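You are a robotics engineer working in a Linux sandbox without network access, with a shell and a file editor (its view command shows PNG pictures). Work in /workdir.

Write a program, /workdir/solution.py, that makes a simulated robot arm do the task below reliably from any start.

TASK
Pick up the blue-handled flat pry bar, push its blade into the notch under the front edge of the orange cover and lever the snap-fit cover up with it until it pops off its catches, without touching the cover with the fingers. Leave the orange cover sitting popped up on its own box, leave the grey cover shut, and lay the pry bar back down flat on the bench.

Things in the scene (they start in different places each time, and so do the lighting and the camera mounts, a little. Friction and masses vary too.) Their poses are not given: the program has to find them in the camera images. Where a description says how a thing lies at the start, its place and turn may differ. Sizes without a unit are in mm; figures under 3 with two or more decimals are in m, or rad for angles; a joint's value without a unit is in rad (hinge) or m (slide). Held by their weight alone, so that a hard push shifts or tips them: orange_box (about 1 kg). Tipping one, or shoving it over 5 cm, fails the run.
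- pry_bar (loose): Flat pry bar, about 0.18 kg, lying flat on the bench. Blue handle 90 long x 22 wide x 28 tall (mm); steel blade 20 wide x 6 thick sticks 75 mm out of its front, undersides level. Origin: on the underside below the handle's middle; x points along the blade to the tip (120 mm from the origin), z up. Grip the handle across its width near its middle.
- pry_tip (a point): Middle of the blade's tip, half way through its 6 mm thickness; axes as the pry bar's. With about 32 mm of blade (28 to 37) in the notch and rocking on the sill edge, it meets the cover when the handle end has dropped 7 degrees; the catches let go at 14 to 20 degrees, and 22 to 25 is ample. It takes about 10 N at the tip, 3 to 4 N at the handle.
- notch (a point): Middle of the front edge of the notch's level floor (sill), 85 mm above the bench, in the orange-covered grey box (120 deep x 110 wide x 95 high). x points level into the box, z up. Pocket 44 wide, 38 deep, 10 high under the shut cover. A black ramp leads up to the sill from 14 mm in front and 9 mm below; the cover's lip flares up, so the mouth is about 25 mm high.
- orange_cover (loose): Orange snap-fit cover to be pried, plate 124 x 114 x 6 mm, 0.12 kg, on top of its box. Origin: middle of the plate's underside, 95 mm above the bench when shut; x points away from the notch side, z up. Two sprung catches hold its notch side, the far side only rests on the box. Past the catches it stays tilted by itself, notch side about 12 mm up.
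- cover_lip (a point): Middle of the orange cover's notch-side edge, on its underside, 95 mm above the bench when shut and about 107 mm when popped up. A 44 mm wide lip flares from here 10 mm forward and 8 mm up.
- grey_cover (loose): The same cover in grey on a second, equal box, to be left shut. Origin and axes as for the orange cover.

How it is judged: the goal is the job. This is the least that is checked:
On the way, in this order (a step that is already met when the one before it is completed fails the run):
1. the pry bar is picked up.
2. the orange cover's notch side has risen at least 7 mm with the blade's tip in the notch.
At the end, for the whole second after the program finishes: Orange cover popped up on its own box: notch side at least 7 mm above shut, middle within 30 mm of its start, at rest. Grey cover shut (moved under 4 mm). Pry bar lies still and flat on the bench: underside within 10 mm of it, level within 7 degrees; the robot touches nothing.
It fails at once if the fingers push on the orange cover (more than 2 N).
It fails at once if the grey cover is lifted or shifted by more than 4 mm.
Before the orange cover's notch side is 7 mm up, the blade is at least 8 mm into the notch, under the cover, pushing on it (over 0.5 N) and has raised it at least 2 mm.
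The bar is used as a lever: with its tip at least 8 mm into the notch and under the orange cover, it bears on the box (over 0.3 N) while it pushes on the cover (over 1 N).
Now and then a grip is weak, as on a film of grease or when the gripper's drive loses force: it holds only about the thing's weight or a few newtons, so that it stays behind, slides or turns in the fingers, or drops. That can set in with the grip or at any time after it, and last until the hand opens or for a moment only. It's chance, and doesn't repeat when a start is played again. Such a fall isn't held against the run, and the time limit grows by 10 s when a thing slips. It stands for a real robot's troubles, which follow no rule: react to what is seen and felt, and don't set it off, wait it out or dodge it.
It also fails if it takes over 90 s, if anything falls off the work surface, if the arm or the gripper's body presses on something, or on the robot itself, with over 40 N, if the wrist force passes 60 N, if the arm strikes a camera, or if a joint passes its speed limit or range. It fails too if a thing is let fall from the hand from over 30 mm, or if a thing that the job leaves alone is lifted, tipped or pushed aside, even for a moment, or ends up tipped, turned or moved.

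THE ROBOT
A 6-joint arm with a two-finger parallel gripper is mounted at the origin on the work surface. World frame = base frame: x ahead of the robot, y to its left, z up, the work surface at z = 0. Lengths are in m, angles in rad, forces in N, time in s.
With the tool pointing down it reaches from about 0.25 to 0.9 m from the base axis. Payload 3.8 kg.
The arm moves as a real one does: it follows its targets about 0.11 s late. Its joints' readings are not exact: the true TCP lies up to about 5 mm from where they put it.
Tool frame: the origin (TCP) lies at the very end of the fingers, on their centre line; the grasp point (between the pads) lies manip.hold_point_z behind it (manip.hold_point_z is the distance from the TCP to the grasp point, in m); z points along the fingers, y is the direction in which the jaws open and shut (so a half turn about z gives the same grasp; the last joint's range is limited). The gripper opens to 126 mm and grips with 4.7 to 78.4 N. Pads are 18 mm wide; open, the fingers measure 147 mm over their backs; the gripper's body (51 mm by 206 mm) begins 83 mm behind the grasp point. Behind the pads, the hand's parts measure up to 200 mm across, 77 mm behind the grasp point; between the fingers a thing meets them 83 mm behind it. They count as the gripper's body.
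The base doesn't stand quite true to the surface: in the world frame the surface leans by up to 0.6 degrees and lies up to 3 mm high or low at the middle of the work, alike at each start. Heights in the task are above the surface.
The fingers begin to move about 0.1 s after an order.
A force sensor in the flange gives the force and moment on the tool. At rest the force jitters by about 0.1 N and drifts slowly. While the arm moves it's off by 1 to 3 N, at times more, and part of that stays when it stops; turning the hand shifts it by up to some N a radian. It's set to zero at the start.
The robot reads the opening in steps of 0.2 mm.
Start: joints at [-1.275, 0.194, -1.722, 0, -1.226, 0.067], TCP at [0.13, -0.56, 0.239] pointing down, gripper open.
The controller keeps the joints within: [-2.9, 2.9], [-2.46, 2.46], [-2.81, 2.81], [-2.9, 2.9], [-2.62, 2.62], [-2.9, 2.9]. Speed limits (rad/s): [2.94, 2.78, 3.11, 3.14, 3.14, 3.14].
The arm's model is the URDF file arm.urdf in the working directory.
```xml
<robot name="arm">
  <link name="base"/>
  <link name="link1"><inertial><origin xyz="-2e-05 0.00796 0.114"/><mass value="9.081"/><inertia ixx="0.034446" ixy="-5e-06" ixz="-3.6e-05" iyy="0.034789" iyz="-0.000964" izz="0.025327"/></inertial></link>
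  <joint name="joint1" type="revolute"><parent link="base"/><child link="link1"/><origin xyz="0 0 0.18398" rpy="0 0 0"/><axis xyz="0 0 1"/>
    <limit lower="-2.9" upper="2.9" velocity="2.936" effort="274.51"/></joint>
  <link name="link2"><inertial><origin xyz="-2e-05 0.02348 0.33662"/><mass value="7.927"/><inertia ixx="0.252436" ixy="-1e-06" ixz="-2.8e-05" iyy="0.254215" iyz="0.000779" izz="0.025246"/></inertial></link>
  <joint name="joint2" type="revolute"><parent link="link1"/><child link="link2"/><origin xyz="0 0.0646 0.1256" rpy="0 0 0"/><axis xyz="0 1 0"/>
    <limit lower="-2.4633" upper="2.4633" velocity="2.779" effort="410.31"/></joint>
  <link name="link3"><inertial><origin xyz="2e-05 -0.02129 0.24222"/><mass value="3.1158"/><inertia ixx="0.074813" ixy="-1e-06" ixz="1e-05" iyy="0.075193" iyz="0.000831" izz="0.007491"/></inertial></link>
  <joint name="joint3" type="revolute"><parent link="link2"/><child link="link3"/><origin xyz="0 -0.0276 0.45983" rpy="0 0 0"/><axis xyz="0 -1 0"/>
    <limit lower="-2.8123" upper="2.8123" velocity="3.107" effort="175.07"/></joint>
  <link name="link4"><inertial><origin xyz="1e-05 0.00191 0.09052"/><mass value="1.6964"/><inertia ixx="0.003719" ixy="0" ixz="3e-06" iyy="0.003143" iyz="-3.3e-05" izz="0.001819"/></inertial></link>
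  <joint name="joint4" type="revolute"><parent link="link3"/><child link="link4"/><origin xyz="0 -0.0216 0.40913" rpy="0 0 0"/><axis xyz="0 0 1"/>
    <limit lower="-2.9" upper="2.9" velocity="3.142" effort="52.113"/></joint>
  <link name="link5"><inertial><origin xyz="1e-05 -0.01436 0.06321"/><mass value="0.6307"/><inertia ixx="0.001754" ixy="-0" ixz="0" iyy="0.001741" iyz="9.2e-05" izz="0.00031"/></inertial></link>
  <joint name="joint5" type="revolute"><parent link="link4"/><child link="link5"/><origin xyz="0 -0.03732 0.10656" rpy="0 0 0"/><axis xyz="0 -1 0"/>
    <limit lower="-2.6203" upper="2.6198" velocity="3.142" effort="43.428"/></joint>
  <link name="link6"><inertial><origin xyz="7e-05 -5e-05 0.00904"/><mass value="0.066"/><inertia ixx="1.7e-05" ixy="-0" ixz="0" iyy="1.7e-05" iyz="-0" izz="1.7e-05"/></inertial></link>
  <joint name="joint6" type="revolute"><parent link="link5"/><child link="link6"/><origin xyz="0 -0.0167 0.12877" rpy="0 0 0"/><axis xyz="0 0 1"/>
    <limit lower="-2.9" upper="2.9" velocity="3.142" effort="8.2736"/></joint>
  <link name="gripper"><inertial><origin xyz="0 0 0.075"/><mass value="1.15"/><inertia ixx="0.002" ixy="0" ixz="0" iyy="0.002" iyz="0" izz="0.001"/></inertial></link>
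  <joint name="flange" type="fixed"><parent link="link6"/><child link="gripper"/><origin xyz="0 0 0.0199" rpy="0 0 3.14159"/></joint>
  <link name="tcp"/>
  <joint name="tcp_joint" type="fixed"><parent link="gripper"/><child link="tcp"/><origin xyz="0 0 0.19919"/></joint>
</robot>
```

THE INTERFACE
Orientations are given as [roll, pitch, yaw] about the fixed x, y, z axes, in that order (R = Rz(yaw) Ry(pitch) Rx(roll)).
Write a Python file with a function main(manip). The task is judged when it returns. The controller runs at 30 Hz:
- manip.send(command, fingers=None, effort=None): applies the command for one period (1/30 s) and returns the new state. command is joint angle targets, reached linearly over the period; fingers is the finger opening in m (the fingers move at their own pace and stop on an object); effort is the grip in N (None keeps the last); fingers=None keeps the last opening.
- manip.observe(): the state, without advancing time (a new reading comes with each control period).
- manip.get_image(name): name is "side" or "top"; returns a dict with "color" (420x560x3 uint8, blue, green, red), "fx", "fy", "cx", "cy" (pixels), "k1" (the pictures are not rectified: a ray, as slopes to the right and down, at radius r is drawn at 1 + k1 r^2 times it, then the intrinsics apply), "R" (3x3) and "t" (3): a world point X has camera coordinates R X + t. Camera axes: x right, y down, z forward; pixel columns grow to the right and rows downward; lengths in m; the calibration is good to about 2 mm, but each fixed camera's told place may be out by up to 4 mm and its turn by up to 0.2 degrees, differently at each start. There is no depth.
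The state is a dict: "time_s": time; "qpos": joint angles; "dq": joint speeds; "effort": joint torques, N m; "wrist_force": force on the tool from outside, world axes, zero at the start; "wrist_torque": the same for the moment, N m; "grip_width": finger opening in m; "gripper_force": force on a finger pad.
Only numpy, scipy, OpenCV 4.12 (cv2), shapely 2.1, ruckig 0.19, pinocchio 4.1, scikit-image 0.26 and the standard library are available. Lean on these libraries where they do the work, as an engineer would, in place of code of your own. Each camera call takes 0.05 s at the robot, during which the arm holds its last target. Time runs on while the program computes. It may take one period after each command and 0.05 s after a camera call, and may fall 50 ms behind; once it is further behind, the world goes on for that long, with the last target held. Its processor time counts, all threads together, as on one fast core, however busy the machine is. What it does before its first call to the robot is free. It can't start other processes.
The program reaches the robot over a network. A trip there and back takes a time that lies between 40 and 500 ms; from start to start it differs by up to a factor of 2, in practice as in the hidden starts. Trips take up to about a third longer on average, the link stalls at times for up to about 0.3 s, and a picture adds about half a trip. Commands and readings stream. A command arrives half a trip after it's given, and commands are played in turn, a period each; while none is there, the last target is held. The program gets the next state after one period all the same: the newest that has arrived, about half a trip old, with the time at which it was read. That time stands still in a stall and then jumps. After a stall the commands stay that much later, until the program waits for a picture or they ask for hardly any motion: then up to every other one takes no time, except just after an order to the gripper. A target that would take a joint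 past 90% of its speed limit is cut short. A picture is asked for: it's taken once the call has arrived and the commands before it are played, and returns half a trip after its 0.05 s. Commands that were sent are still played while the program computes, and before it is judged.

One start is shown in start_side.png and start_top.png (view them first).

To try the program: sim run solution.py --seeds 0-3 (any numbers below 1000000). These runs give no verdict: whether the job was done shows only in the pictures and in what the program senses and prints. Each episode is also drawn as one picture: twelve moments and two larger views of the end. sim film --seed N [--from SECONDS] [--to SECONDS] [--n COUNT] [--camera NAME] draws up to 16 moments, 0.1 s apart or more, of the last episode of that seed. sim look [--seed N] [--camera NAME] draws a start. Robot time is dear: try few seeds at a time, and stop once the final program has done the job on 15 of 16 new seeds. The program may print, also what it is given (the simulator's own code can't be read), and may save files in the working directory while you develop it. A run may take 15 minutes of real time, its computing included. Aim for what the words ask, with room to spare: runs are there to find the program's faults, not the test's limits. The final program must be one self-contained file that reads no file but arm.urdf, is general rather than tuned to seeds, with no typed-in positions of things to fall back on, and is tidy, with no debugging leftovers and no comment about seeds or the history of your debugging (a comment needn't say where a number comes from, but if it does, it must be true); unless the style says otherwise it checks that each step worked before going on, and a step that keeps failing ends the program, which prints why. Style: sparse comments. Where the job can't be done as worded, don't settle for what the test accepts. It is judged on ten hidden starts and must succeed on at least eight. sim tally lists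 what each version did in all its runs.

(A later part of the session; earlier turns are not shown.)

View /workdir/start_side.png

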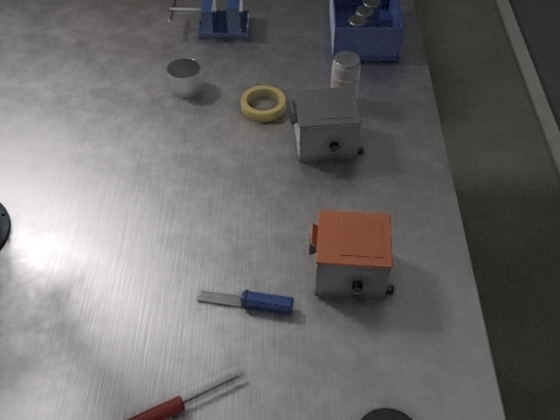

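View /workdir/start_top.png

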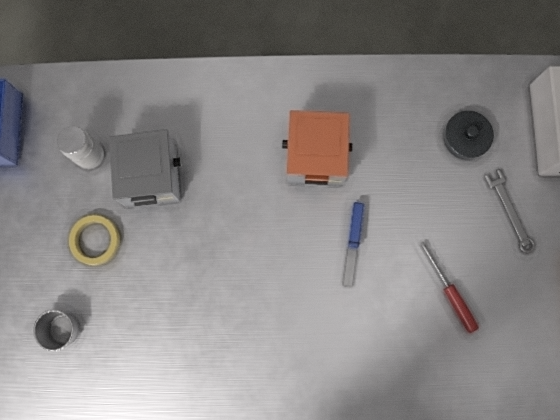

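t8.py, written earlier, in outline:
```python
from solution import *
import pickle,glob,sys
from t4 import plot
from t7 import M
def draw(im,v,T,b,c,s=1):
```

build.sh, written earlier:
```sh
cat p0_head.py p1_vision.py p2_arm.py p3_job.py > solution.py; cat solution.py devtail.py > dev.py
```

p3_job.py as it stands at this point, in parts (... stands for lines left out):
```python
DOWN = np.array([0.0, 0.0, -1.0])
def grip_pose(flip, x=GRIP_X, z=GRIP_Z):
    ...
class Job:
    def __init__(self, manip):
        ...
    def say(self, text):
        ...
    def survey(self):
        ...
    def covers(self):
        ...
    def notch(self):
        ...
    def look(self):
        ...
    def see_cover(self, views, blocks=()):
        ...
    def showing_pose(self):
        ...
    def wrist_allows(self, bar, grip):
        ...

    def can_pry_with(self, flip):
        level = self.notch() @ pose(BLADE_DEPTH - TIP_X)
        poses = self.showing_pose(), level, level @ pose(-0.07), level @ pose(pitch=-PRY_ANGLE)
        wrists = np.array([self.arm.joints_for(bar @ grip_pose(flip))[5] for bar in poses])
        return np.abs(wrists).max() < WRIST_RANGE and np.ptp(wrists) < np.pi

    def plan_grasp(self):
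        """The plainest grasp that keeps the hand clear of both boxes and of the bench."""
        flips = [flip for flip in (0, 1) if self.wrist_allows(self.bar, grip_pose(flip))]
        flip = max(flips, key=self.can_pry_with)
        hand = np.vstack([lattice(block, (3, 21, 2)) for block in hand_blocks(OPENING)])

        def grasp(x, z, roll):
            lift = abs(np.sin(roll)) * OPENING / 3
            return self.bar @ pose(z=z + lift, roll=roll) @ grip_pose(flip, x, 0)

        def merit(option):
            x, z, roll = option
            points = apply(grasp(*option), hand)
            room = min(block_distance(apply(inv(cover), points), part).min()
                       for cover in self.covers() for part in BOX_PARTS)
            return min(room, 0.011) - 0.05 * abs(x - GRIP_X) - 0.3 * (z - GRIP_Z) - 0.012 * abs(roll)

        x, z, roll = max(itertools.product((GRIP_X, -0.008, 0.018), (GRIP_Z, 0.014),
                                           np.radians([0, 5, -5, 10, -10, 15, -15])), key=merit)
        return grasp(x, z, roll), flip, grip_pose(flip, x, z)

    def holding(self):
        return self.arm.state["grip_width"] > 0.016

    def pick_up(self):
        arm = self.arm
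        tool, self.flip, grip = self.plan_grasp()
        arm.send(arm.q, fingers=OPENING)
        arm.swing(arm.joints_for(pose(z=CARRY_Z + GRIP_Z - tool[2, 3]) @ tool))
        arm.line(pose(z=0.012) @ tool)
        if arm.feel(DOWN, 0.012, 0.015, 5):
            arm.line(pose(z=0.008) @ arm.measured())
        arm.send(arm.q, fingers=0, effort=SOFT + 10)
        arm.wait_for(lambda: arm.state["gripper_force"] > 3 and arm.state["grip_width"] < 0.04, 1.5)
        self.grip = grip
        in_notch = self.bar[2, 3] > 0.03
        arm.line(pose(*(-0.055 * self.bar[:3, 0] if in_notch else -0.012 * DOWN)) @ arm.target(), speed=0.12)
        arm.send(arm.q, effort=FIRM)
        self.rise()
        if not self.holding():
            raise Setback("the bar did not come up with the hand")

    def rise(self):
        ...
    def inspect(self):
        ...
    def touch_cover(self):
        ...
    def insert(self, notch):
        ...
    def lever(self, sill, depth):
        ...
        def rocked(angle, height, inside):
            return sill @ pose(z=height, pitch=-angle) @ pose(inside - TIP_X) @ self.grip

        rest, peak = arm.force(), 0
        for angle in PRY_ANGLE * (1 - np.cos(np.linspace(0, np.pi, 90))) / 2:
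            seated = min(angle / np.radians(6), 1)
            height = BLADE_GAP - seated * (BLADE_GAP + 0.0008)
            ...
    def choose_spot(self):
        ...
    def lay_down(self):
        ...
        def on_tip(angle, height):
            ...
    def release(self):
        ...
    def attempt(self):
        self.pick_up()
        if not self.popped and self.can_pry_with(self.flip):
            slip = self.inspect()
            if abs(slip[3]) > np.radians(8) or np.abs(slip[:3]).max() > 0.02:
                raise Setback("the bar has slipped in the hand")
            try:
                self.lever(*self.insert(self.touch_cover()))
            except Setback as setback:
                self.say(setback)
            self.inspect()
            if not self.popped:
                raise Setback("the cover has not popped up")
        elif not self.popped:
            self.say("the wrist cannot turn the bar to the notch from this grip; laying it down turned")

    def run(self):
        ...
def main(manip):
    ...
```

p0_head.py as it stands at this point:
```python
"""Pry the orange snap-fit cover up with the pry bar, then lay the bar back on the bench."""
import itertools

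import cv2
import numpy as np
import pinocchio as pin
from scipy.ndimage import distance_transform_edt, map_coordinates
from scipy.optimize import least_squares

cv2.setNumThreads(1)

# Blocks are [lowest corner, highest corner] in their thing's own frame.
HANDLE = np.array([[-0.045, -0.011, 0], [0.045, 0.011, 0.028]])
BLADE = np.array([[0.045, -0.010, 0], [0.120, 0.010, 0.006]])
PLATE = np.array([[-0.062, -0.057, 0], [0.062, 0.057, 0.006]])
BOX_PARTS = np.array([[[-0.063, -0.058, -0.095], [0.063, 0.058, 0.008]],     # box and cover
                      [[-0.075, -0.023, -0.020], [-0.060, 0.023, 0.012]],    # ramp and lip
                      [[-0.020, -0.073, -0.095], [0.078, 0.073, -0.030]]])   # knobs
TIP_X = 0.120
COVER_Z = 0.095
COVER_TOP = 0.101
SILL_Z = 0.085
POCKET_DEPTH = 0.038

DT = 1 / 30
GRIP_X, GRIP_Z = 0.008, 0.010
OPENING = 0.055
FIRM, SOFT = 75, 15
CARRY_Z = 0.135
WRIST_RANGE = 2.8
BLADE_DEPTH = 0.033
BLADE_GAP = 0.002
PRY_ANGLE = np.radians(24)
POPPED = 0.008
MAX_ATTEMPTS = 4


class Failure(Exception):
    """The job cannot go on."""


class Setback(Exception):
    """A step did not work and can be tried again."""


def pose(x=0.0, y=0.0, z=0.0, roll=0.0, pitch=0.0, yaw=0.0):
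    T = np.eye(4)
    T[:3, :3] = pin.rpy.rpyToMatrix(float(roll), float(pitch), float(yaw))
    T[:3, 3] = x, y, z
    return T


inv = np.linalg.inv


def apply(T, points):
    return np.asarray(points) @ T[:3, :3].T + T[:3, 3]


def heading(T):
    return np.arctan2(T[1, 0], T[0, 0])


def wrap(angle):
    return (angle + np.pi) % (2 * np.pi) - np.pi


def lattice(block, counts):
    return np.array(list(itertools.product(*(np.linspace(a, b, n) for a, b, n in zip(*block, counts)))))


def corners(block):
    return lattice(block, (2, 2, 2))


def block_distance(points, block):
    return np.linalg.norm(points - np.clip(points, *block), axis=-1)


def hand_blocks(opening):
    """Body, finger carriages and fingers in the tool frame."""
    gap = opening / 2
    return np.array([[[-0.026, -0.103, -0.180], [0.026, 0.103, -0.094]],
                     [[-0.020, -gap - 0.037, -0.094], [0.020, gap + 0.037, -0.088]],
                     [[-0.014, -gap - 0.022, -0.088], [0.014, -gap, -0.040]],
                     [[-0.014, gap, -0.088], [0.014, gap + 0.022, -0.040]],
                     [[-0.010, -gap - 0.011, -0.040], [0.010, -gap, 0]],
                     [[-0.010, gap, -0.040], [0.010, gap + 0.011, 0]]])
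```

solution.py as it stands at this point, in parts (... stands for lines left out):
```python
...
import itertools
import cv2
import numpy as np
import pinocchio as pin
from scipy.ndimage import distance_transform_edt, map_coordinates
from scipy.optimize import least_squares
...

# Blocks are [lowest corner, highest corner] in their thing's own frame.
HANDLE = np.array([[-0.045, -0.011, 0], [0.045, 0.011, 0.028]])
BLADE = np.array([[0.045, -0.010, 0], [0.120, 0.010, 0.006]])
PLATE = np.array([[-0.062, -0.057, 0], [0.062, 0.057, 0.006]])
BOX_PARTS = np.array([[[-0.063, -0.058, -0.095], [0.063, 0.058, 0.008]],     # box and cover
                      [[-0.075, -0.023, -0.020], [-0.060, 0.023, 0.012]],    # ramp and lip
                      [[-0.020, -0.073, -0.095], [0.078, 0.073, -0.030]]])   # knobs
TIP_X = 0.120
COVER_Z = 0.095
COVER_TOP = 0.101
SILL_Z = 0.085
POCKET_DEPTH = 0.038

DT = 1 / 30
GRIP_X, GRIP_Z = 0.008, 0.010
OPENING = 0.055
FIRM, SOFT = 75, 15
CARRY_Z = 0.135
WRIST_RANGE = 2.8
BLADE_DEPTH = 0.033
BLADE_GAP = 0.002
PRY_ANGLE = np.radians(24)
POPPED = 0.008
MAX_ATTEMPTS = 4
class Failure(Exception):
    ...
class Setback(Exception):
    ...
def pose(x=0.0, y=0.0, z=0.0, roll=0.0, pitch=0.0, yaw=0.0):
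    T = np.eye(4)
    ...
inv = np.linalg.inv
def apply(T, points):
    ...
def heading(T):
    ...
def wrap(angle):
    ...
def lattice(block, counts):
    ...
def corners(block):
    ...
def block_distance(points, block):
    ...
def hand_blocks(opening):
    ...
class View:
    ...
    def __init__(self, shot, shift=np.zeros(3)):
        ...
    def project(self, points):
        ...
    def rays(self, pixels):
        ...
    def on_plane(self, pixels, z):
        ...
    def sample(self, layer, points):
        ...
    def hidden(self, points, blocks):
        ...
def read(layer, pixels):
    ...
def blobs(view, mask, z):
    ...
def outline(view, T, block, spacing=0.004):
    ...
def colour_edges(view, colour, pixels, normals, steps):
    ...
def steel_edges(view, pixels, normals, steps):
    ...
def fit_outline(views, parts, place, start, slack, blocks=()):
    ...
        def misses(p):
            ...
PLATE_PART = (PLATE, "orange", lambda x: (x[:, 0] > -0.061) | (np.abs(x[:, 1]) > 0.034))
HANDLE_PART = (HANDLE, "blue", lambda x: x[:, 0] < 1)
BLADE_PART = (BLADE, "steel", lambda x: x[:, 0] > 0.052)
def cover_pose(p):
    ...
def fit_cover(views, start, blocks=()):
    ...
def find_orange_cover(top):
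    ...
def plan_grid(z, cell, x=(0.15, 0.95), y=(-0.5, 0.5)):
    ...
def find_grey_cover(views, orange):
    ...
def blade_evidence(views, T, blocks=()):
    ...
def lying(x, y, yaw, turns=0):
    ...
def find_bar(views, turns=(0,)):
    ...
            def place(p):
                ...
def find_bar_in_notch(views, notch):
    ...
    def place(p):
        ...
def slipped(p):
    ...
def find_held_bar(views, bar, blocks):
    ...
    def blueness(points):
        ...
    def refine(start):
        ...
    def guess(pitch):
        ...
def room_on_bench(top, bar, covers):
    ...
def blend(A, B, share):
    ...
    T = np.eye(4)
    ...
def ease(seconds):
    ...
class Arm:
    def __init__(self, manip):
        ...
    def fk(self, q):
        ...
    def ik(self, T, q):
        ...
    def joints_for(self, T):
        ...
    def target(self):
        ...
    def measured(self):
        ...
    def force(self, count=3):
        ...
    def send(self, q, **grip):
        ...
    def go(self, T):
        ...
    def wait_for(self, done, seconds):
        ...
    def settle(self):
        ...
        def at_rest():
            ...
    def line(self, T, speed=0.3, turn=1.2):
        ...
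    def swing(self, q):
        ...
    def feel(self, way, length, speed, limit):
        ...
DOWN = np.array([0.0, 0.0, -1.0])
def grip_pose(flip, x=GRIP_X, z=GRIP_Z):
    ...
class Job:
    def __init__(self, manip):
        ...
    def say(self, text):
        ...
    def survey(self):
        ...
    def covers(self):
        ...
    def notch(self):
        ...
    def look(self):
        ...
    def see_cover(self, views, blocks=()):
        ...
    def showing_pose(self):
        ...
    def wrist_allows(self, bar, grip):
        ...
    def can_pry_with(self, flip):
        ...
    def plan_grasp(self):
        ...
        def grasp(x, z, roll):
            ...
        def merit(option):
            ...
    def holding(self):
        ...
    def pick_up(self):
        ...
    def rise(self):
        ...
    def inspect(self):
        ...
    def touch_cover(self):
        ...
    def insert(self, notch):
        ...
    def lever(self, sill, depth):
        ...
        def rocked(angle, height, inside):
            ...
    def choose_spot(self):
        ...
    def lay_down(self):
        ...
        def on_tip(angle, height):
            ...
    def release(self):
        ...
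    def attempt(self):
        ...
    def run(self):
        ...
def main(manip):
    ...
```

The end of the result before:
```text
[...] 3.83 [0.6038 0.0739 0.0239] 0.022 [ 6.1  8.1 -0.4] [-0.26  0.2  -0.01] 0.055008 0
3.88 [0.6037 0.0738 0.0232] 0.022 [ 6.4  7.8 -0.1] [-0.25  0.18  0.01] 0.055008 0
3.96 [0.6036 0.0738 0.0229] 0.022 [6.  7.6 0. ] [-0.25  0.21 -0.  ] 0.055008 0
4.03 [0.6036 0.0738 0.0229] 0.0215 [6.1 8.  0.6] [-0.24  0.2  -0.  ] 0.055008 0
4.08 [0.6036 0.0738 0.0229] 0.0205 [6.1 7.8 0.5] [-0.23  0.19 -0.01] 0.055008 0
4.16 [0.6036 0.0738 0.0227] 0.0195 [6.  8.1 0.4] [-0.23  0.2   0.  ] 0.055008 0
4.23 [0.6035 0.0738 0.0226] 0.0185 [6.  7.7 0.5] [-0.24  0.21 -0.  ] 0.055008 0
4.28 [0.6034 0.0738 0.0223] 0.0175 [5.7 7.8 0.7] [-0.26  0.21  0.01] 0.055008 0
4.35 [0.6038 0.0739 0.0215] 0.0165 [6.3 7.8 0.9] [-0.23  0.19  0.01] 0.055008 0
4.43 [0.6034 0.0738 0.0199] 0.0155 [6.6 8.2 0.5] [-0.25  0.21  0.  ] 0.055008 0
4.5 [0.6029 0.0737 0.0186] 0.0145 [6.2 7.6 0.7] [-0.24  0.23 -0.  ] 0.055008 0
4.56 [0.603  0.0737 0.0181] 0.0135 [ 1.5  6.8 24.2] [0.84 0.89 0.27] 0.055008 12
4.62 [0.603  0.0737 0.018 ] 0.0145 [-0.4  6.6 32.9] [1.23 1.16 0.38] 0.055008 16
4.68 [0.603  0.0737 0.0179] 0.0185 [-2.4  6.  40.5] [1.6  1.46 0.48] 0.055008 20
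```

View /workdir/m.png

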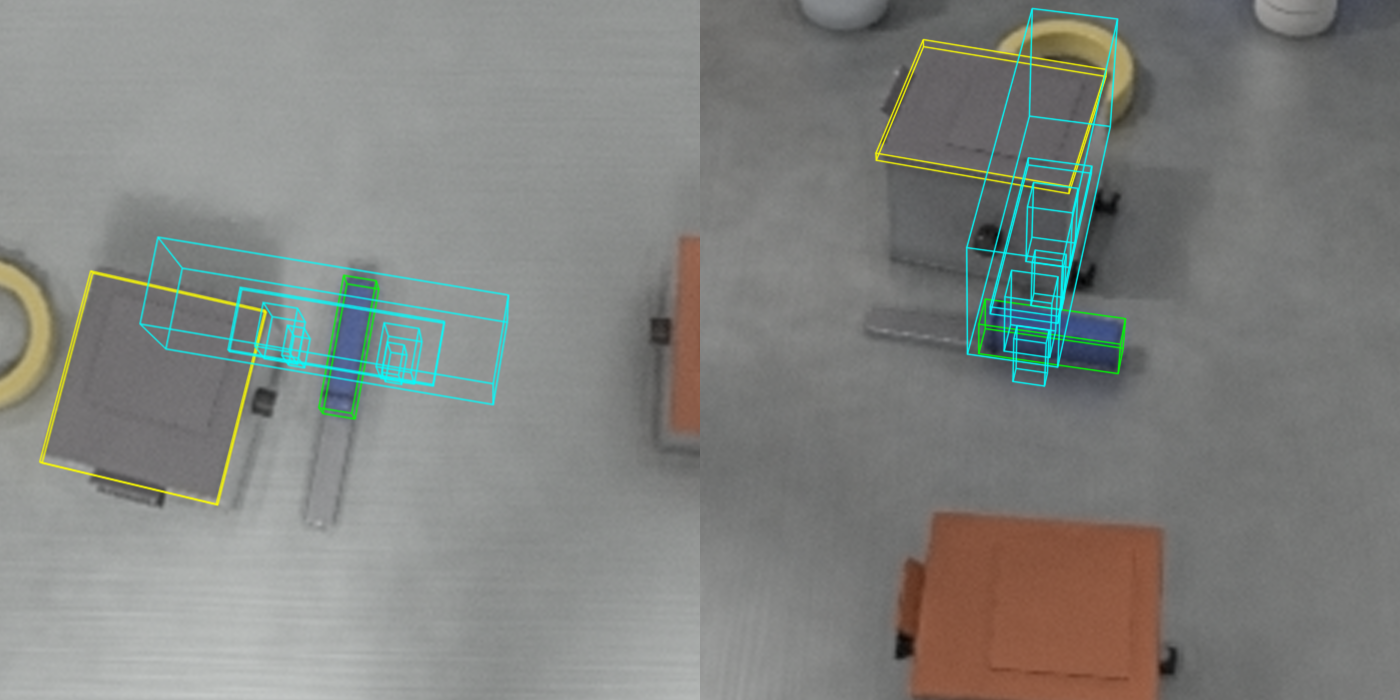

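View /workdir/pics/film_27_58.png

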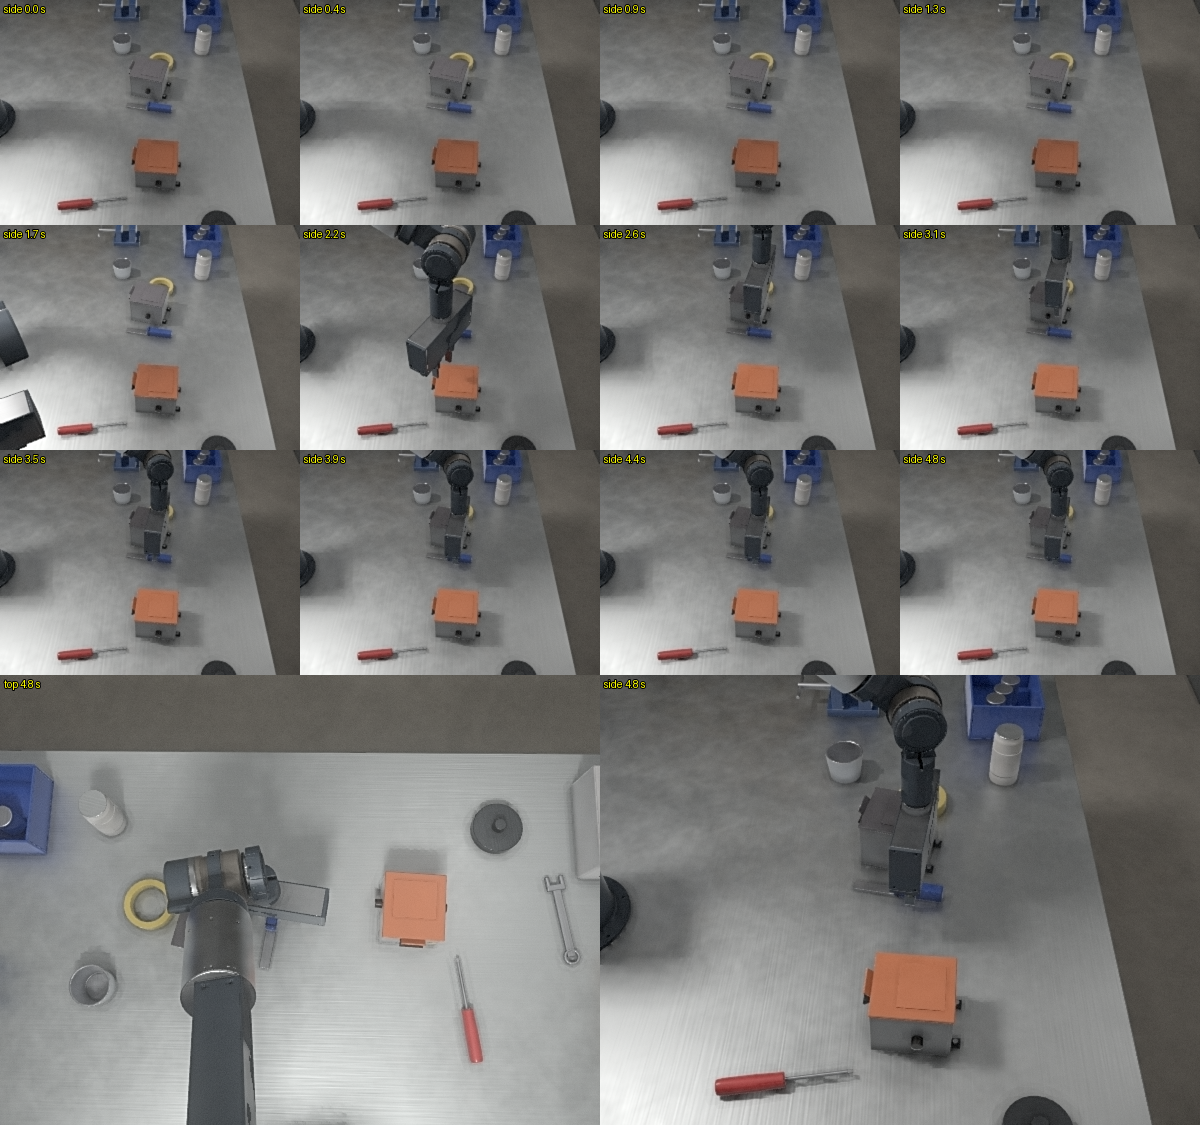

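```bash
cd /workdir; python3 - <<'E'
s=open('p3_job.py').read()
a=s.index('    def plan_grasp');b=s.index('    def holding')
s=s[:a]+'''    def plan_grasp(self):
        """The plainest grasp that keeps the hand clear of both boxes: tool pose, flip, grip, clearance."""
        flips = [flip for flip in (0, 1) if self.wrist_allows(self.bar, grip_pose(flip))]
        flip = max(flips, key=self.can_pry_with)
        hand = np.vstack([lattice(block, (3, 21, 2)) for block in hand_blocks(OPENING)])
        options = []
        for x, roll in itertools.product((GRIP_X, -0.008, 0.018), np.radians(np.arange(-20, 21, 4))):
            tool = self.bar @ pose(z=GRIP_Z + abs(np.sin(roll)) * OPENING / 3, roll=roll) @ grip_pose(flip, x, 0)
            room = min(block_distance(apply(inv(cover) @ tool, hand), part).min()
                       for cover in self.covers() for part in BOX_PARTS)
            merit = min(room, HAND_MARGIN) - 0.03 * abs(x - GRIP_X) - 0.01 * abs(roll)
            options.append((merit, tool, flip, grip_pose(flip, x), room))
        best = max(options, key=lambda option: option[0])
        if best[-1] < 0.003:
            raise Failure("there is no room for the hand at the bar")
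        return best[1:]

'''+s[b:]
s=s.replace("tool, self.flip, grip = self.plan_grasp()","tool, self.flip, grip, room = self.plan_grasp()")
s=s.replace('''        arm.line(pose(z=0.012) @ tool)
        if arm.feel(DOWN, 0.012, 0.015, 5):
            arm.line(pose(z=0.008) @ arm.measured())
''','''        if room > 2 * HAND_MARGIN:
            arm.line(tool, speed=0.22)
            arm.settle()
        else:
            arm.line(pose(z=0.009) @ tool, speed=0.22)
            if arm.feel(DOWN, 0.009, 0.005, 3):
                arm.line(pose(z=0.005) @ arm.measured())
''')
s=s.replace('''        if not self.popped and self.can_pry_with(self.flip):
''','''        if self.arm.state["grip_width"] > 0.0235:
            raise Setback("the bar sits askew between the fingers")
        if not self.popped and self.can_pry_with(self.flip):
''').replace("BLADE_GAP + 0.0008","BLADE_GAP + 0.0012")
open('p3_job.py','w').write(s)
s=open('p0_head.py').read().replace("0.008, 0.010\n","0.008, 0.012\nHAND_MARGIN = 0.014\n");open('p0_head.py','w').write(s)
E
sh build.sh; cat > t11.py <<'E'
from t8 import *
for f in sorted(glob.glob('data/r_*')):
    d=pickle.load(open(f,'rb'));j=Job(M({n:s for n,_,s in d['shots'][:2]}));T,fl,G,room=j.plan_grasp();X=inv(j.bar)@T;print(f[-12:],X[:3,3],np.degrees(np.arcsin(X[1,2])).round(),round(room,3),j.can_pry_with(fl))
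E
python3 t11.py; sim run dev.py --seeds 58,57,46,52,100,101,102,103 | grep -v drawn
```

```text
39921674.pkl [ 0.008  -0.      0.0133] 4.0 0.014 True
50069804.pkl [0.008 0.    0.012] -0.0 0.104 True
78054782.pkl [0.008 0.    0.012] -0.0 0.045 True
03690635.pkl [0.008 0.    0.012] -0.0 0.026 True
89530180.pkl [0.008 0.    0.012] -0.0 0.03 True
seed 58: stopped at 0.59 s: the program stopped with an error, or used up its computing time (0.59 s)
  peaks (forces smoothed over 0.04 s; joint_speed as a share of its limit): {'wrist_N': 0.07, 'joint_speed': 0.0}
  printed:
    Traceback (most recent call last):
      File "/workdir/dev.py", line 805, in main
        pickle.dump(dict(h=t.h, cmds=t.c, shots=t.shots, marks=t.marks, N=j.notch(), shifts=j.shifts, flip=j.flip, cover=j.cover), open(name, 'wb'))
                                                                                                           ^^^^^^
    AttributeError: 'Job' object has no attribute 'flip'
    data/r_1799214664701228557.pkl
    Stopped: there is no room for the hand at the bar
seed 57: ran (36.83 s, 1.09 s of it while the program computed)
  peaks (forces smoothed over 0.04 s; joint_speed as a share of its limit): {'wrist_N': 4.24, 'joint_speed': 0.51}
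  printed:
    data/r_1799214664733119765.pkl
      7.1 s  bar in hand off by [-2.   0.3 -3.8] mm, -0.6 deg; cover -0.2 mm up
     11.9 s  cover felt 0.6 mm from where it was seen
     21.0 s  levered to 24 deg with up to 5.6 N
     24.5 s  bar in hand off by [-1.9  0.4 -4.4] mm, -0.6 deg; cover 11.6 mm up
     34.8 s  done: cover 11.5 mm up, bar on the bench
seed 46: ran (42.34 s, 1.11 s of it while the program computed)
  peaks (forces smoothed over 0.04 s; joint_speed as a share of its limit): {'wrist_N': 4.51, 'joint_speed': 0.71}
  printed:
    data/r_1799214664676904618.pkl
     10.8 s  bar in hand off by [-7.1 -0.3 -2.9] mm, 4.7 deg; cover -0.9 mm up
     16.3 s  cover felt -0.4 mm from where it was seen
     25.6 s  levered to 24 deg with up to 3.6 N
     29.2 s  bar in hand off by [-7.6  0.1 -3.7] mm, 4.8 deg; cover 10.9 mm up
     40.0 s  done: cover 11.7 mm up, bar on the bench
seed 52: ran (35.62 s, 1.08 s of it while the program computed)
  peaks (forces smoothed over 0.04 s; joint_speed as a share of its limit): {'wrist_N': 3.84, 'joint_speed': 0.69}
  printed:
    data/r_1799214664643136580.pkl
      7.8 s  bar in hand off by [-0.9 -0.  -3.1] mm, 0.7 deg; cover 0.0 mm up
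     11.9 s  cover felt 3.6 mm from where it was seen
     21.0 s  levered to 24 deg with up to 2.0 N
     24.5 s  bar in hand off by [-0.7  0.1 -3.1] mm, 1.1 deg; cover 11.2 mm up
     33.6 s  done: cover 11.2 mm up, bar on the bench
seed 100: ran (42.48 s, 1.07 s of it while the program computed)
  peaks (forces smoothed over 0.04 s; joint_speed as a share of its limit): {'wrist_N': 19.04, 'joint_speed': 0.7}
  printed:
    data/r_1799214666737038426.pkl
     11.4 s  bar in hand off by [-2.4 -8.5 -1. ] mm, 0.4 deg; cover 0.1 mm up
     16.3 s  cover felt 1.4 mm from where it was seen
     25.5 s  levered to 24 deg with up to 4.4 N
     29.2 s  bar in hand off by [-2.6 -8.5 -2.7] mm, 0.5 deg; cover 11.5 mm up
     40.2 s  done: cover 11.4 mm up, bar on the bench
seed 101: ran (39.38 s, 1.12 s of it while the program computed)
  peaks (forces smoothed over 0.04 s; joint_speed as a share of its limit): {'wrist_N': 3.96, 'joint_speed': 0.71}
  printed:
    data/r_1799214699890826370.pkl
      9.3 s  bar in hand off by [-8.8 -2.5  0.4] mm, 0.8 deg; cover -0.1 mm up
     14.2 s  cover felt 1.0 mm from where it was seen
     23.3 s  levered to 24 deg with up to 3.3 N
     26.9 s  bar in hand off by [-10.5  -1.9  -1. ] mm, 0.8 deg; cover 11.4 mm up
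     37.1 s  done: cover 11.4 mm up, bar on the bench
seed 102: ran (44.84 s, 1.25 s of it while the program computed)
  peaks (forces smoothed over 0.04 s; joint_speed as a share of its limit): {'wrist_N': 4.76, 'joint_speed': 0.5}
  printed:
    data/r_1799214700180590352.pkl
      5.8 s  the bar did not come up with the hand
      8.4 s  dropped bar found at [ 0.475 -0.011  0.   ], turns 0
     15.8 s  bar in hand off by [-2.3 -3.2 -3.2] mm, -2.5 deg; cover 0.2 mm up
     19.9 s  cover felt 4.7 mm from where it was seen
     29.2 s  levered to 24 deg with up to 4.7 N
     32.8 s  bar in hand off by [-3.  -3.1 -5.5] mm, -3.1 deg; cover 11.0 mm up
     42.8 s  done: cover 11.1 mm up, bar on the bench
seed 103: ran (39.5 s, 1.14 s of it while the program computed)
  peaks (forces smoothed over 0.04 s; joint_speed as a share of its limit): {'wrist_N': 3.45, 'joint_speed': 0.7}
  printed:
    data/r_1799214703708421122.pkl
     10.7 s  bar in hand off by [-12.    7.4  -2. ] mm, -0.6 deg; cover -0.4 mm up
     15.4 s  cover felt 2.2 mm from where it was seen
     24.5 s  levered to 24 deg with up to 2.5 N
     28.1 s  bar in hand off by [-12.1   8.   -0.8] mm, -0.2 deg; cover 10.4 mm up
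     37.4 s  done: cover 10.8 mm up, bar on the bench
8 run
Traceback (most recent call last):
  File "/workdir/t11.py", line 3, in <module>
    d=pickle.load(open(f,'rb'));j=Job(M({n:s for n,_,s in d['shots'][:2]}));T,fl,G,room=j.plan_grasp();X=inv(j.bar)@T;print(f[-12:],X[:3,3],np.degrees(np.arcsin(X[1,2])).round(),round(room,3),j.can_pry_with(fl))
                                                                                        ~~~~~~~~~~~~^^
  File "/workdir/solution.py", line 578, in plan_grasp
    raise Failure("there is no room for the hand at the bar")
solution.Failure: there is no room for the hand at the bar
```

```bash
cd /workdir; wc -l p?_*.py solution.py; grep -n "^def \|^class \|    def " solution.py | awk '{print $2,$3}' | cut -d'(' -f1 | sort | uniq -d; python3 - <<'E'
s=open('p0_head.py').read()
s=s.replace('''                      [[-0.020, -0.073, -0.095], [0.078, 0.073, -0.030]]])   # knobs''','''                      [[-0.004, -0.072, -0.072], [0.024, 0.072, -0.042]],    # side knobs
                      [[0.060, -0.048, -0.095], [0.078, 0.048, -0.042]]])    # rear knobs''')
open('p0_head.py','w').write(s)
E
sh build.sh; cat > t12.py <<'E'
from t8 import *
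out=[]
for f in sorted(glob.glob('data/g_*'))[:5]:
    d=pickle.load(open(f,'rb'));j=Job(M(d));col=[]
    for n,sh in zip(('top','side'),j.shifts):
        v=View(d[n],sh);im=cv2.resize(d[n]['color'],None,fx=3,fy=3,interpolation=cv2.INTER_CUBIC);im=(255*(im/255)**.6).astype('u1')
        for b in BOX_PARTS[2:]: draw(im,v,j.covers()[0],b,(0,255,0),3)
        col.append(cv2.getRectSubPix(im,(390,390),tuple((v.project(apply(j.covers()[0],[0,0,-.04]))*3).tolist())))
    out.append(np.vstack(col))
cv2.imwrite('m2.png',np.hstack(out))
ims=[]
for f in sys.argv[1:]:
    d=pickle.load(open(f,'rb'));h=d['h'];R=d['N'][:3,:3]
    ims.append(plot([('F',[s['wrist_force']@R for s in h]),('T',[np.clip(s['wrist_torque']@R,-1.5,1.5) for s in h]),('grip',[[s['grip_width']*1e3,s['gripper_force']] for s in h])],d['marks'],H=130))
cv2.imwrite('m.png',np.vstack(ims))
E
python3 t12.py data/r_1799214666737038426.pkl data/r_1799214700180590352.pkl data/r_1799214664676904618.pkl
```

View /workdir/m2.png

View /workdir/m.png

```text
   90 p0_head.py
  291 p1_vision.py
  111 p2_arm.py
  288 p3_job.py
  780 solution.py
 1560 total
def __init__
def place
```

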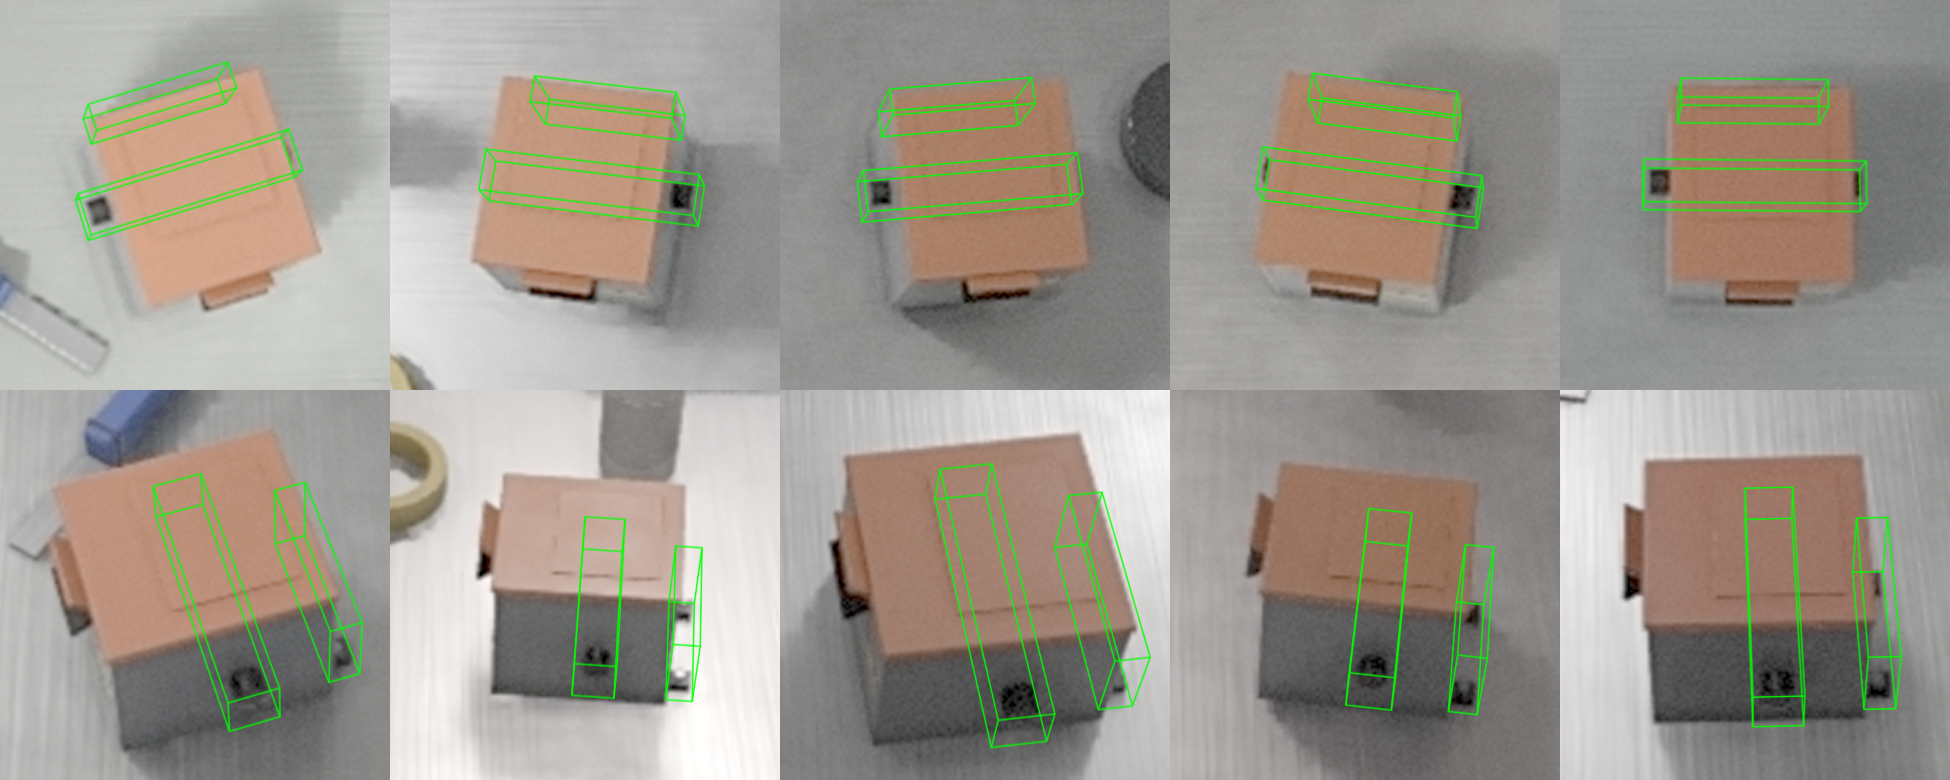

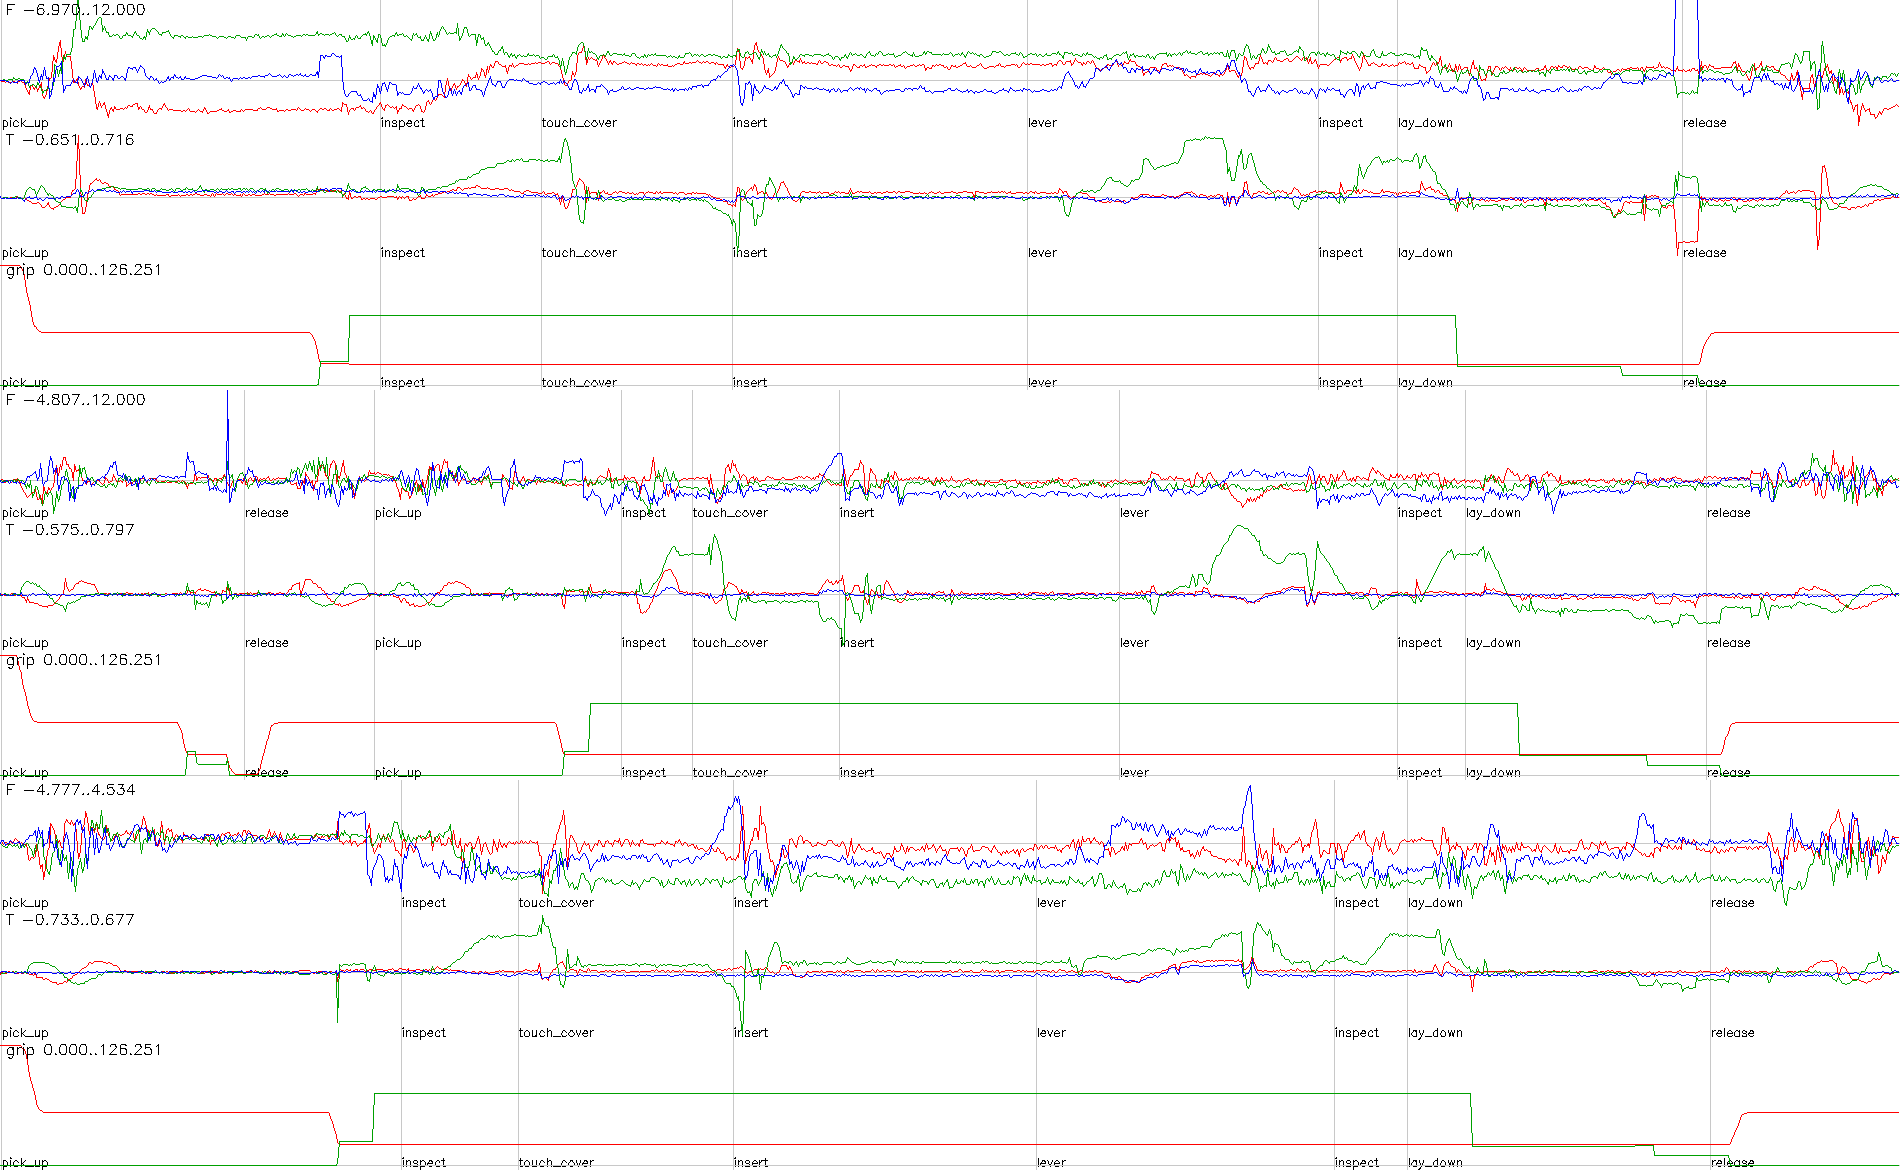

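```bash
cd /workdir; cat > t13.py <<'E'
from t8 import *
d=pickle.load(open('data/r_1799214666737038426.pkl','rb'))
for s in d['h'][30:46]: print(round(s['time_s'],2),a.fk(s['qpos'])[:3,3],s['dq'][0].round(2),s['wrist_force'].round(1))
d=pickle.load(open('data/r_1799214700180590352.pkl','rb'))
for s in d['h'][100:145:2]: print(round(s['time_s'],2),a.fk(s['qpos'])[2,3].round(4),s['grip_width'],round(s['gripper_force'],1),s['wrist_force'].round(1))
hand=np.vstack([lattice(b,(3,11,2)) for b in hand_blocks(.022)]);bar=np.vstack([lattice(b,(6,2,2)) for b in (HANDLE,BLADE)])
for f in sorted(glob.glob('data/r_*')):
    d=pickle.load(open(f,'rb'));j=Job(M({n:s for n,_,s in d['shots'][:2]}));T,fl,G,room=j.plan_grasp();X=inv(j.bar)@T
    mk=d['marks']+[('end',len(d['h']))];o={}
    for (k,i),(_,i2) in zip(mk,mk[1:]):
      if k in('inspect','lay_down'):
        for s in d['h'][i+12:i2]:
          t=a.fk(s['qpos']);P=np.r_[apply(t,hand),apply(t@inv(G),bar)]
          o[k]=round(min(o.get(k,1),*[float(block_distance(apply(inv(c),P),p).min()) for c in j.covers() for p in BOX_PARTS]),3)
    print(f[-12:],X[:3,3],np.degrees(np.arcsin(X[1,2])).round(),round(room,3),o,np.abs(d['cmds']).max(0).round(2))
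for x in(.5,.53,.56,.8):
  for y,yaw in((0,0),(0,.35),(.3,-.35),(-.3,.35)):
    j.cover=np.array([x,y,yaw,0]);N=j.notch()
    print(x,y,yaw,a.joints_for(j.showing_pose()@G).round(2),a.joints_for(N@pose(pitch=-PRY_ANGLE)@pose(-.087)@G).round(2))
E
python3 t13.py
```

```text
1.9 [ 0.2754 -0.489   0.2199] 1.08 [ 0.3 -1.6 -2.1]
1.93 [ 0.2926 -0.4766  0.2176] 1.16 [ 3.9 -1.1  0.5]
1.97 [ 0.3103 -0.4626  0.2151] 1.23 [ 3.9  2.1 -0. ]
2.0 [ 0.3282 -0.4471  0.2125] 1.29 [3.2 2.  2.2]
2.02 [ 0.3372 -0.4388  0.2111] 1.32 [5.2 0.  2.3]
2.05 [ 0.355  -0.4212  0.2083] 1.36 [6.6 1.4 2.6]
2.09 [ 0.3765 -0.3973  0.2047] 1.41 [4.1 0.6 3.1]
2.12 [ 0.393  -0.3769  0.2017] 1.43 [ 3.5  3.6 -1.8]
2.15 [ 0.4049 -0.3609  0.1995] 1.45 [ 5.   2.7 -1.1]
2.16 [ 0.4087 -0.3555  0.1987] 1.45 [ 4.3  3.7 -0.8]
2.16 [ 0.4087 -0.3555  0.1987] 1.45 [ 4.3  3.7 -0.8]
2.16 [ 0.4087 -0.3555  0.1987] 1.45 [ 4.3  3.7 -0.8]
2.29 [ 0.4598 -0.2628  0.1867] 1.45 [1.9 5.3 0. ]
2.33 [ 0.4694 -0.2388  0.1837] 1.43 [0.7 8.1 0.2]
2.35 [ 0.4756 -0.2208  0.1815] 1.42 [ 0.7  8.3 -0.2]
2.38 [ 0.4824 -0.1976  0.1787] 1.26 [ 2.  13.2 -0.4]
4.11 0.0123 0.055008 0.0 [-0.1 -0.3  0.6]
4.19 0.0123 0.055008 0.0 [-0.  -0.3  0.4]
4.29 0.0123 0.055008 0.0 [-0.2 -0.1  0.4]
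4.36 0.0123 0.055008 0.0 [-0.1 -0.1  0.3]
4.39 0.0123 0.055008 0.0 [-0.3 -0.2  0.6]
4.49 0.0123 0.052525 0.0 [ 0.  -0.4  0.3]
4.55 0.0123 0.042784 0.0 [ 0.  -0.4  0.6]
4.62 0.0123 0.026931 0.1 [-0.3 -0.5  0.5]
4.69 0.0124 0.021774 25.0 [-0.5 -0.4  3.1]
4.74 0.0124 0.021774 25.0 [-0.4 -0.3  2.8]
4.83 0.0124 0.021774 25.0 [ 1.2 -0.5  0.8]
4.89 0.0123 0.021965000000000002 11.4 [ 0.5 -0.3  1.2]
4.96 0.0124 0.021965000000000002 10.7 [ 0.5 -0.2  0.9]
5.03 0.0123 0.021965000000000002 10.6 [ 0.4 -0.3  0.8]
5.08 0.0124 0.021965000000000002 10.6 [ 0.7 -0.   0.1]
5.15 0.0138 0.021965000000000002 10.6 [ 0.   0.2 -1. ]
5.22 0.0173 0.021965000000000002 10.6 [ 0.4 -0.7 -0.7]
5.28 0.0203 0.021965000000000002 10.6 [-0.3  0.2 -0.9]
5.34 0.0218 0.021774 10.6 [ 0.2 -0.2 -1.5]
5.42 0.0237 0.021774 10.6 [ 0.9  0.6 -1.3]
5.48 0.0285 0.017381 17.5 [-0.3  2.7 15.5]
5.53 0.034 0.0072580000000000006 0.0 [-0.9  0.4 -2.9]
5.62 0.053 0.001146 0.0 [-1.1 -1.4 -1.4]
39921674.pkl [ 0.008  -0.      0.0133] 4.0 0.014 {'inspect': 0.022, 'lay_down': 0.017} [1.27 0.41 2.34 0.44 1.29 2.26]
50069804.pkl [0.008 0.    0.012] -0.0 0.104 {'inspect': 0.014, 'lay_down': 0.054} [1.27 0.37 2.21 0.57 1.23 1.01]
78054782.pkl [0.008 0.    0.012] -0.0 0.045 {'inspect': 0.014, 'lay_down': 0.056} [1.27 0.42 2.11 0.57 1.23 1.26]
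03690635.pkl [0.008 0.    0.012] -0.0 0.026 {'inspect': 0.015, 'lay_down': 0.051} [1.27 0.45 2.01 0.44 1.23 2.32]
89530180.pkl [0.008 0.    0.012] -0.0 0.03 {'inspect': 0.008, 'lay_down': 0.053} [1.27 0.29 2.32 0.03 1.23 1.46]
90005790.pkl [0.018  0.     0.0171] -16.0 0.009 {} [1.27 0.51 1.8  0.   1.23 0.34]
90193450.pkl [ 0.008  -0.      0.0133] 4.0 0.014 {'inspect': 0.022, 'lay_down': 0.05} [1.27 0.4  2.34 0.62 1.23 2.25]
05931313.pkl [0.008 0.    0.012] 0.0 0.032 {'inspect': 0.007, 'lay_down': 0.036} [1.27 0.49 2.07 0.47 1.23 2.68]
54133556.pkl [0.008  0.     0.0146] -8.0 0.017 {'inspect': 0.011, 'lay_down': 0.057} [1.27 0.33 2.32 0.49 1.23 2.13]
71320410.pkl [0.008 0.    0.012] -0.0 0.054 {'inspect': 0.007, 'lay_down': 0.054} [1.27 0.38 2.25 0.1  1.23 2.79]
21132417.pkl [0.008  0.     0.0158] -12.0 0.017 {'inspect': 0.001, 'lay_down': 0.043} [1.27 0.36 2.41 0.36 1.23 2.71]
63432268.pkl [0.008  0.     0.0146] 8.0 0.018 {'inspect': 0.019, 'lay_down': 0.056} [1.27 0.33 2.23 0.54 1.23 2.18]
43136580.pkl [0.008 0.    0.012] -0.0 0.068 {'inspect': 0.013, 'lay_down': 0.056} [1.27 0.31 2.24 0.18 1.23 1.55]
76904618.pkl [0.008 0.    0.012] -0.0 0.027 {'inspect': 0.006, 'lay_down': 0.06} [1.27 0.26 2.38 0.01 1.23 1.88]
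33119765.pkl [ 0.008 -0.     0.012] -0.0 0.174 {'inspect': 0.012, 'lay_down': 0.052} [1.27 0.44 2.17 0.44 1.23 0.82]
37038426.pkl [0.008  0.     0.0133] -4.0 0.014 {'inspect': 0.013, 'lay_down': 0.045} [1.27 0.28 2.33 0.71 1.23 2.11]
90826370.pkl [0.008 0.    0.012] -0.0 0.071 {'inspect': 0.005, 'lay_down': 0.052} [1.27 0.43 2.12 0.14 1.23 2.54]
80590352.pkl [ 0.008 -0.     0.012] -0.0 0.114 {'inspect': 0.012, 'lay_down': 0.049} [1.27 0.4  2.18 0.44 1.23 0.92]
08421122.pkl [ 0.018  -0.      0.0146] 8.0 0.017 {'inspect': 0.014, 'lay_down': 0.041} [1.27 0.5  2.04 0.47 1.23 1.67]
0.5 0 0 [ 0.2  -0.7  -2.63 -0.08 -0.9   0.24] [ 0.16 -0.31 -2.68 -0.19 -0.37  0.33]
0.5 0 0.35 [-0.31 -0.53 -2.52  0.24 -0.91 -0.79] [-0.23 -0.21 -2.54  0.48 -0.5  -0.98]
0.5 0.3 -0.35 [ 1.17  0.06 -2.14 -0.39 -0.96  1.74] [ 1.07  0.23 -2.21 -0.63 -0.74  1.9 ]
0.5 -0.3 0.35 [-1.02  0.06 -2.06  0.37 -0.99 -1.57] [-0.94  0.23 -2.09  0.58 -0.79 -1.7 ]
0.53 0 0 [ 0.18 -0.58 -2.58 -0.07 -0.83  0.22] [ 0.15 -0.22 -2.61 -0.18 -0.33  0.3 ]
0.53 0 0.35 [-0.27 -0.44 -2.48  0.24 -0.86 -0.76] [-0.21 -0.13 -2.48  0.49 -0.48 -0.96]
0.53 0.3 -0.35 [ 1.11  0.09 -2.11 -0.39 -0.95  1.69] [ 1.01  0.26 -2.17 -0.64 -0.73  1.85]
0.53 -0.3 0.35 [-0.96  0.09 -2.03  0.37 -0.97 -1.51] [-0.89  0.26 -2.05  0.58 -0.78 -1.65]
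0.56 0 0 [ 0.15 -0.48 -2.53 -0.07 -0.78  0.19] [ 0.13 -0.13 -2.55 -0.17 -0.31  0.28]
0.56 0 0.35 [-0.25 -0.35 -2.42  0.24 -0.82 -0.74] [-0.19 -0.06 -2.42  0.48 -0.47 -0.94]
0.56 0.3 -0.35 [ 1.06  0.12 -2.07 -0.39 -0.93  1.64] [ 0.96  0.29 -2.13 -0.64 -0.72  1.8 ]
0.56 -0.3 0.35 [-0.91  0.12 -1.99  0.37 -0.96 -1.46] [-0.85  0.29 -2.01  0.58 -0.77 -1.6 ]
0.8 0 0 [ 0.08  0.13 -2.03 -0.04 -0.67  0.11] [ 0.07  0.35 -1.99 -0.08 -0.38  0.14]
0.8 0 0.35 [-0.13  0.19 -1.93  0.21 -0.75 -0.62] [-0.1   0.39 -1.89  0.37 -0.51 -0.75]
0.8 0.3 -0.35 [ 0.73  0.44 -1.66 -0.35 -0.92  1.27] [ 0.67  0.59 -1.67 -0.55 -0.73  1.4 ]
0.8 -0.3 0.35 [-0.62  0.44 -1.59  0.32 -0.96 -1.13] [-0.57  0.59 -1.57  0.48 -0.78 -1.23]
```

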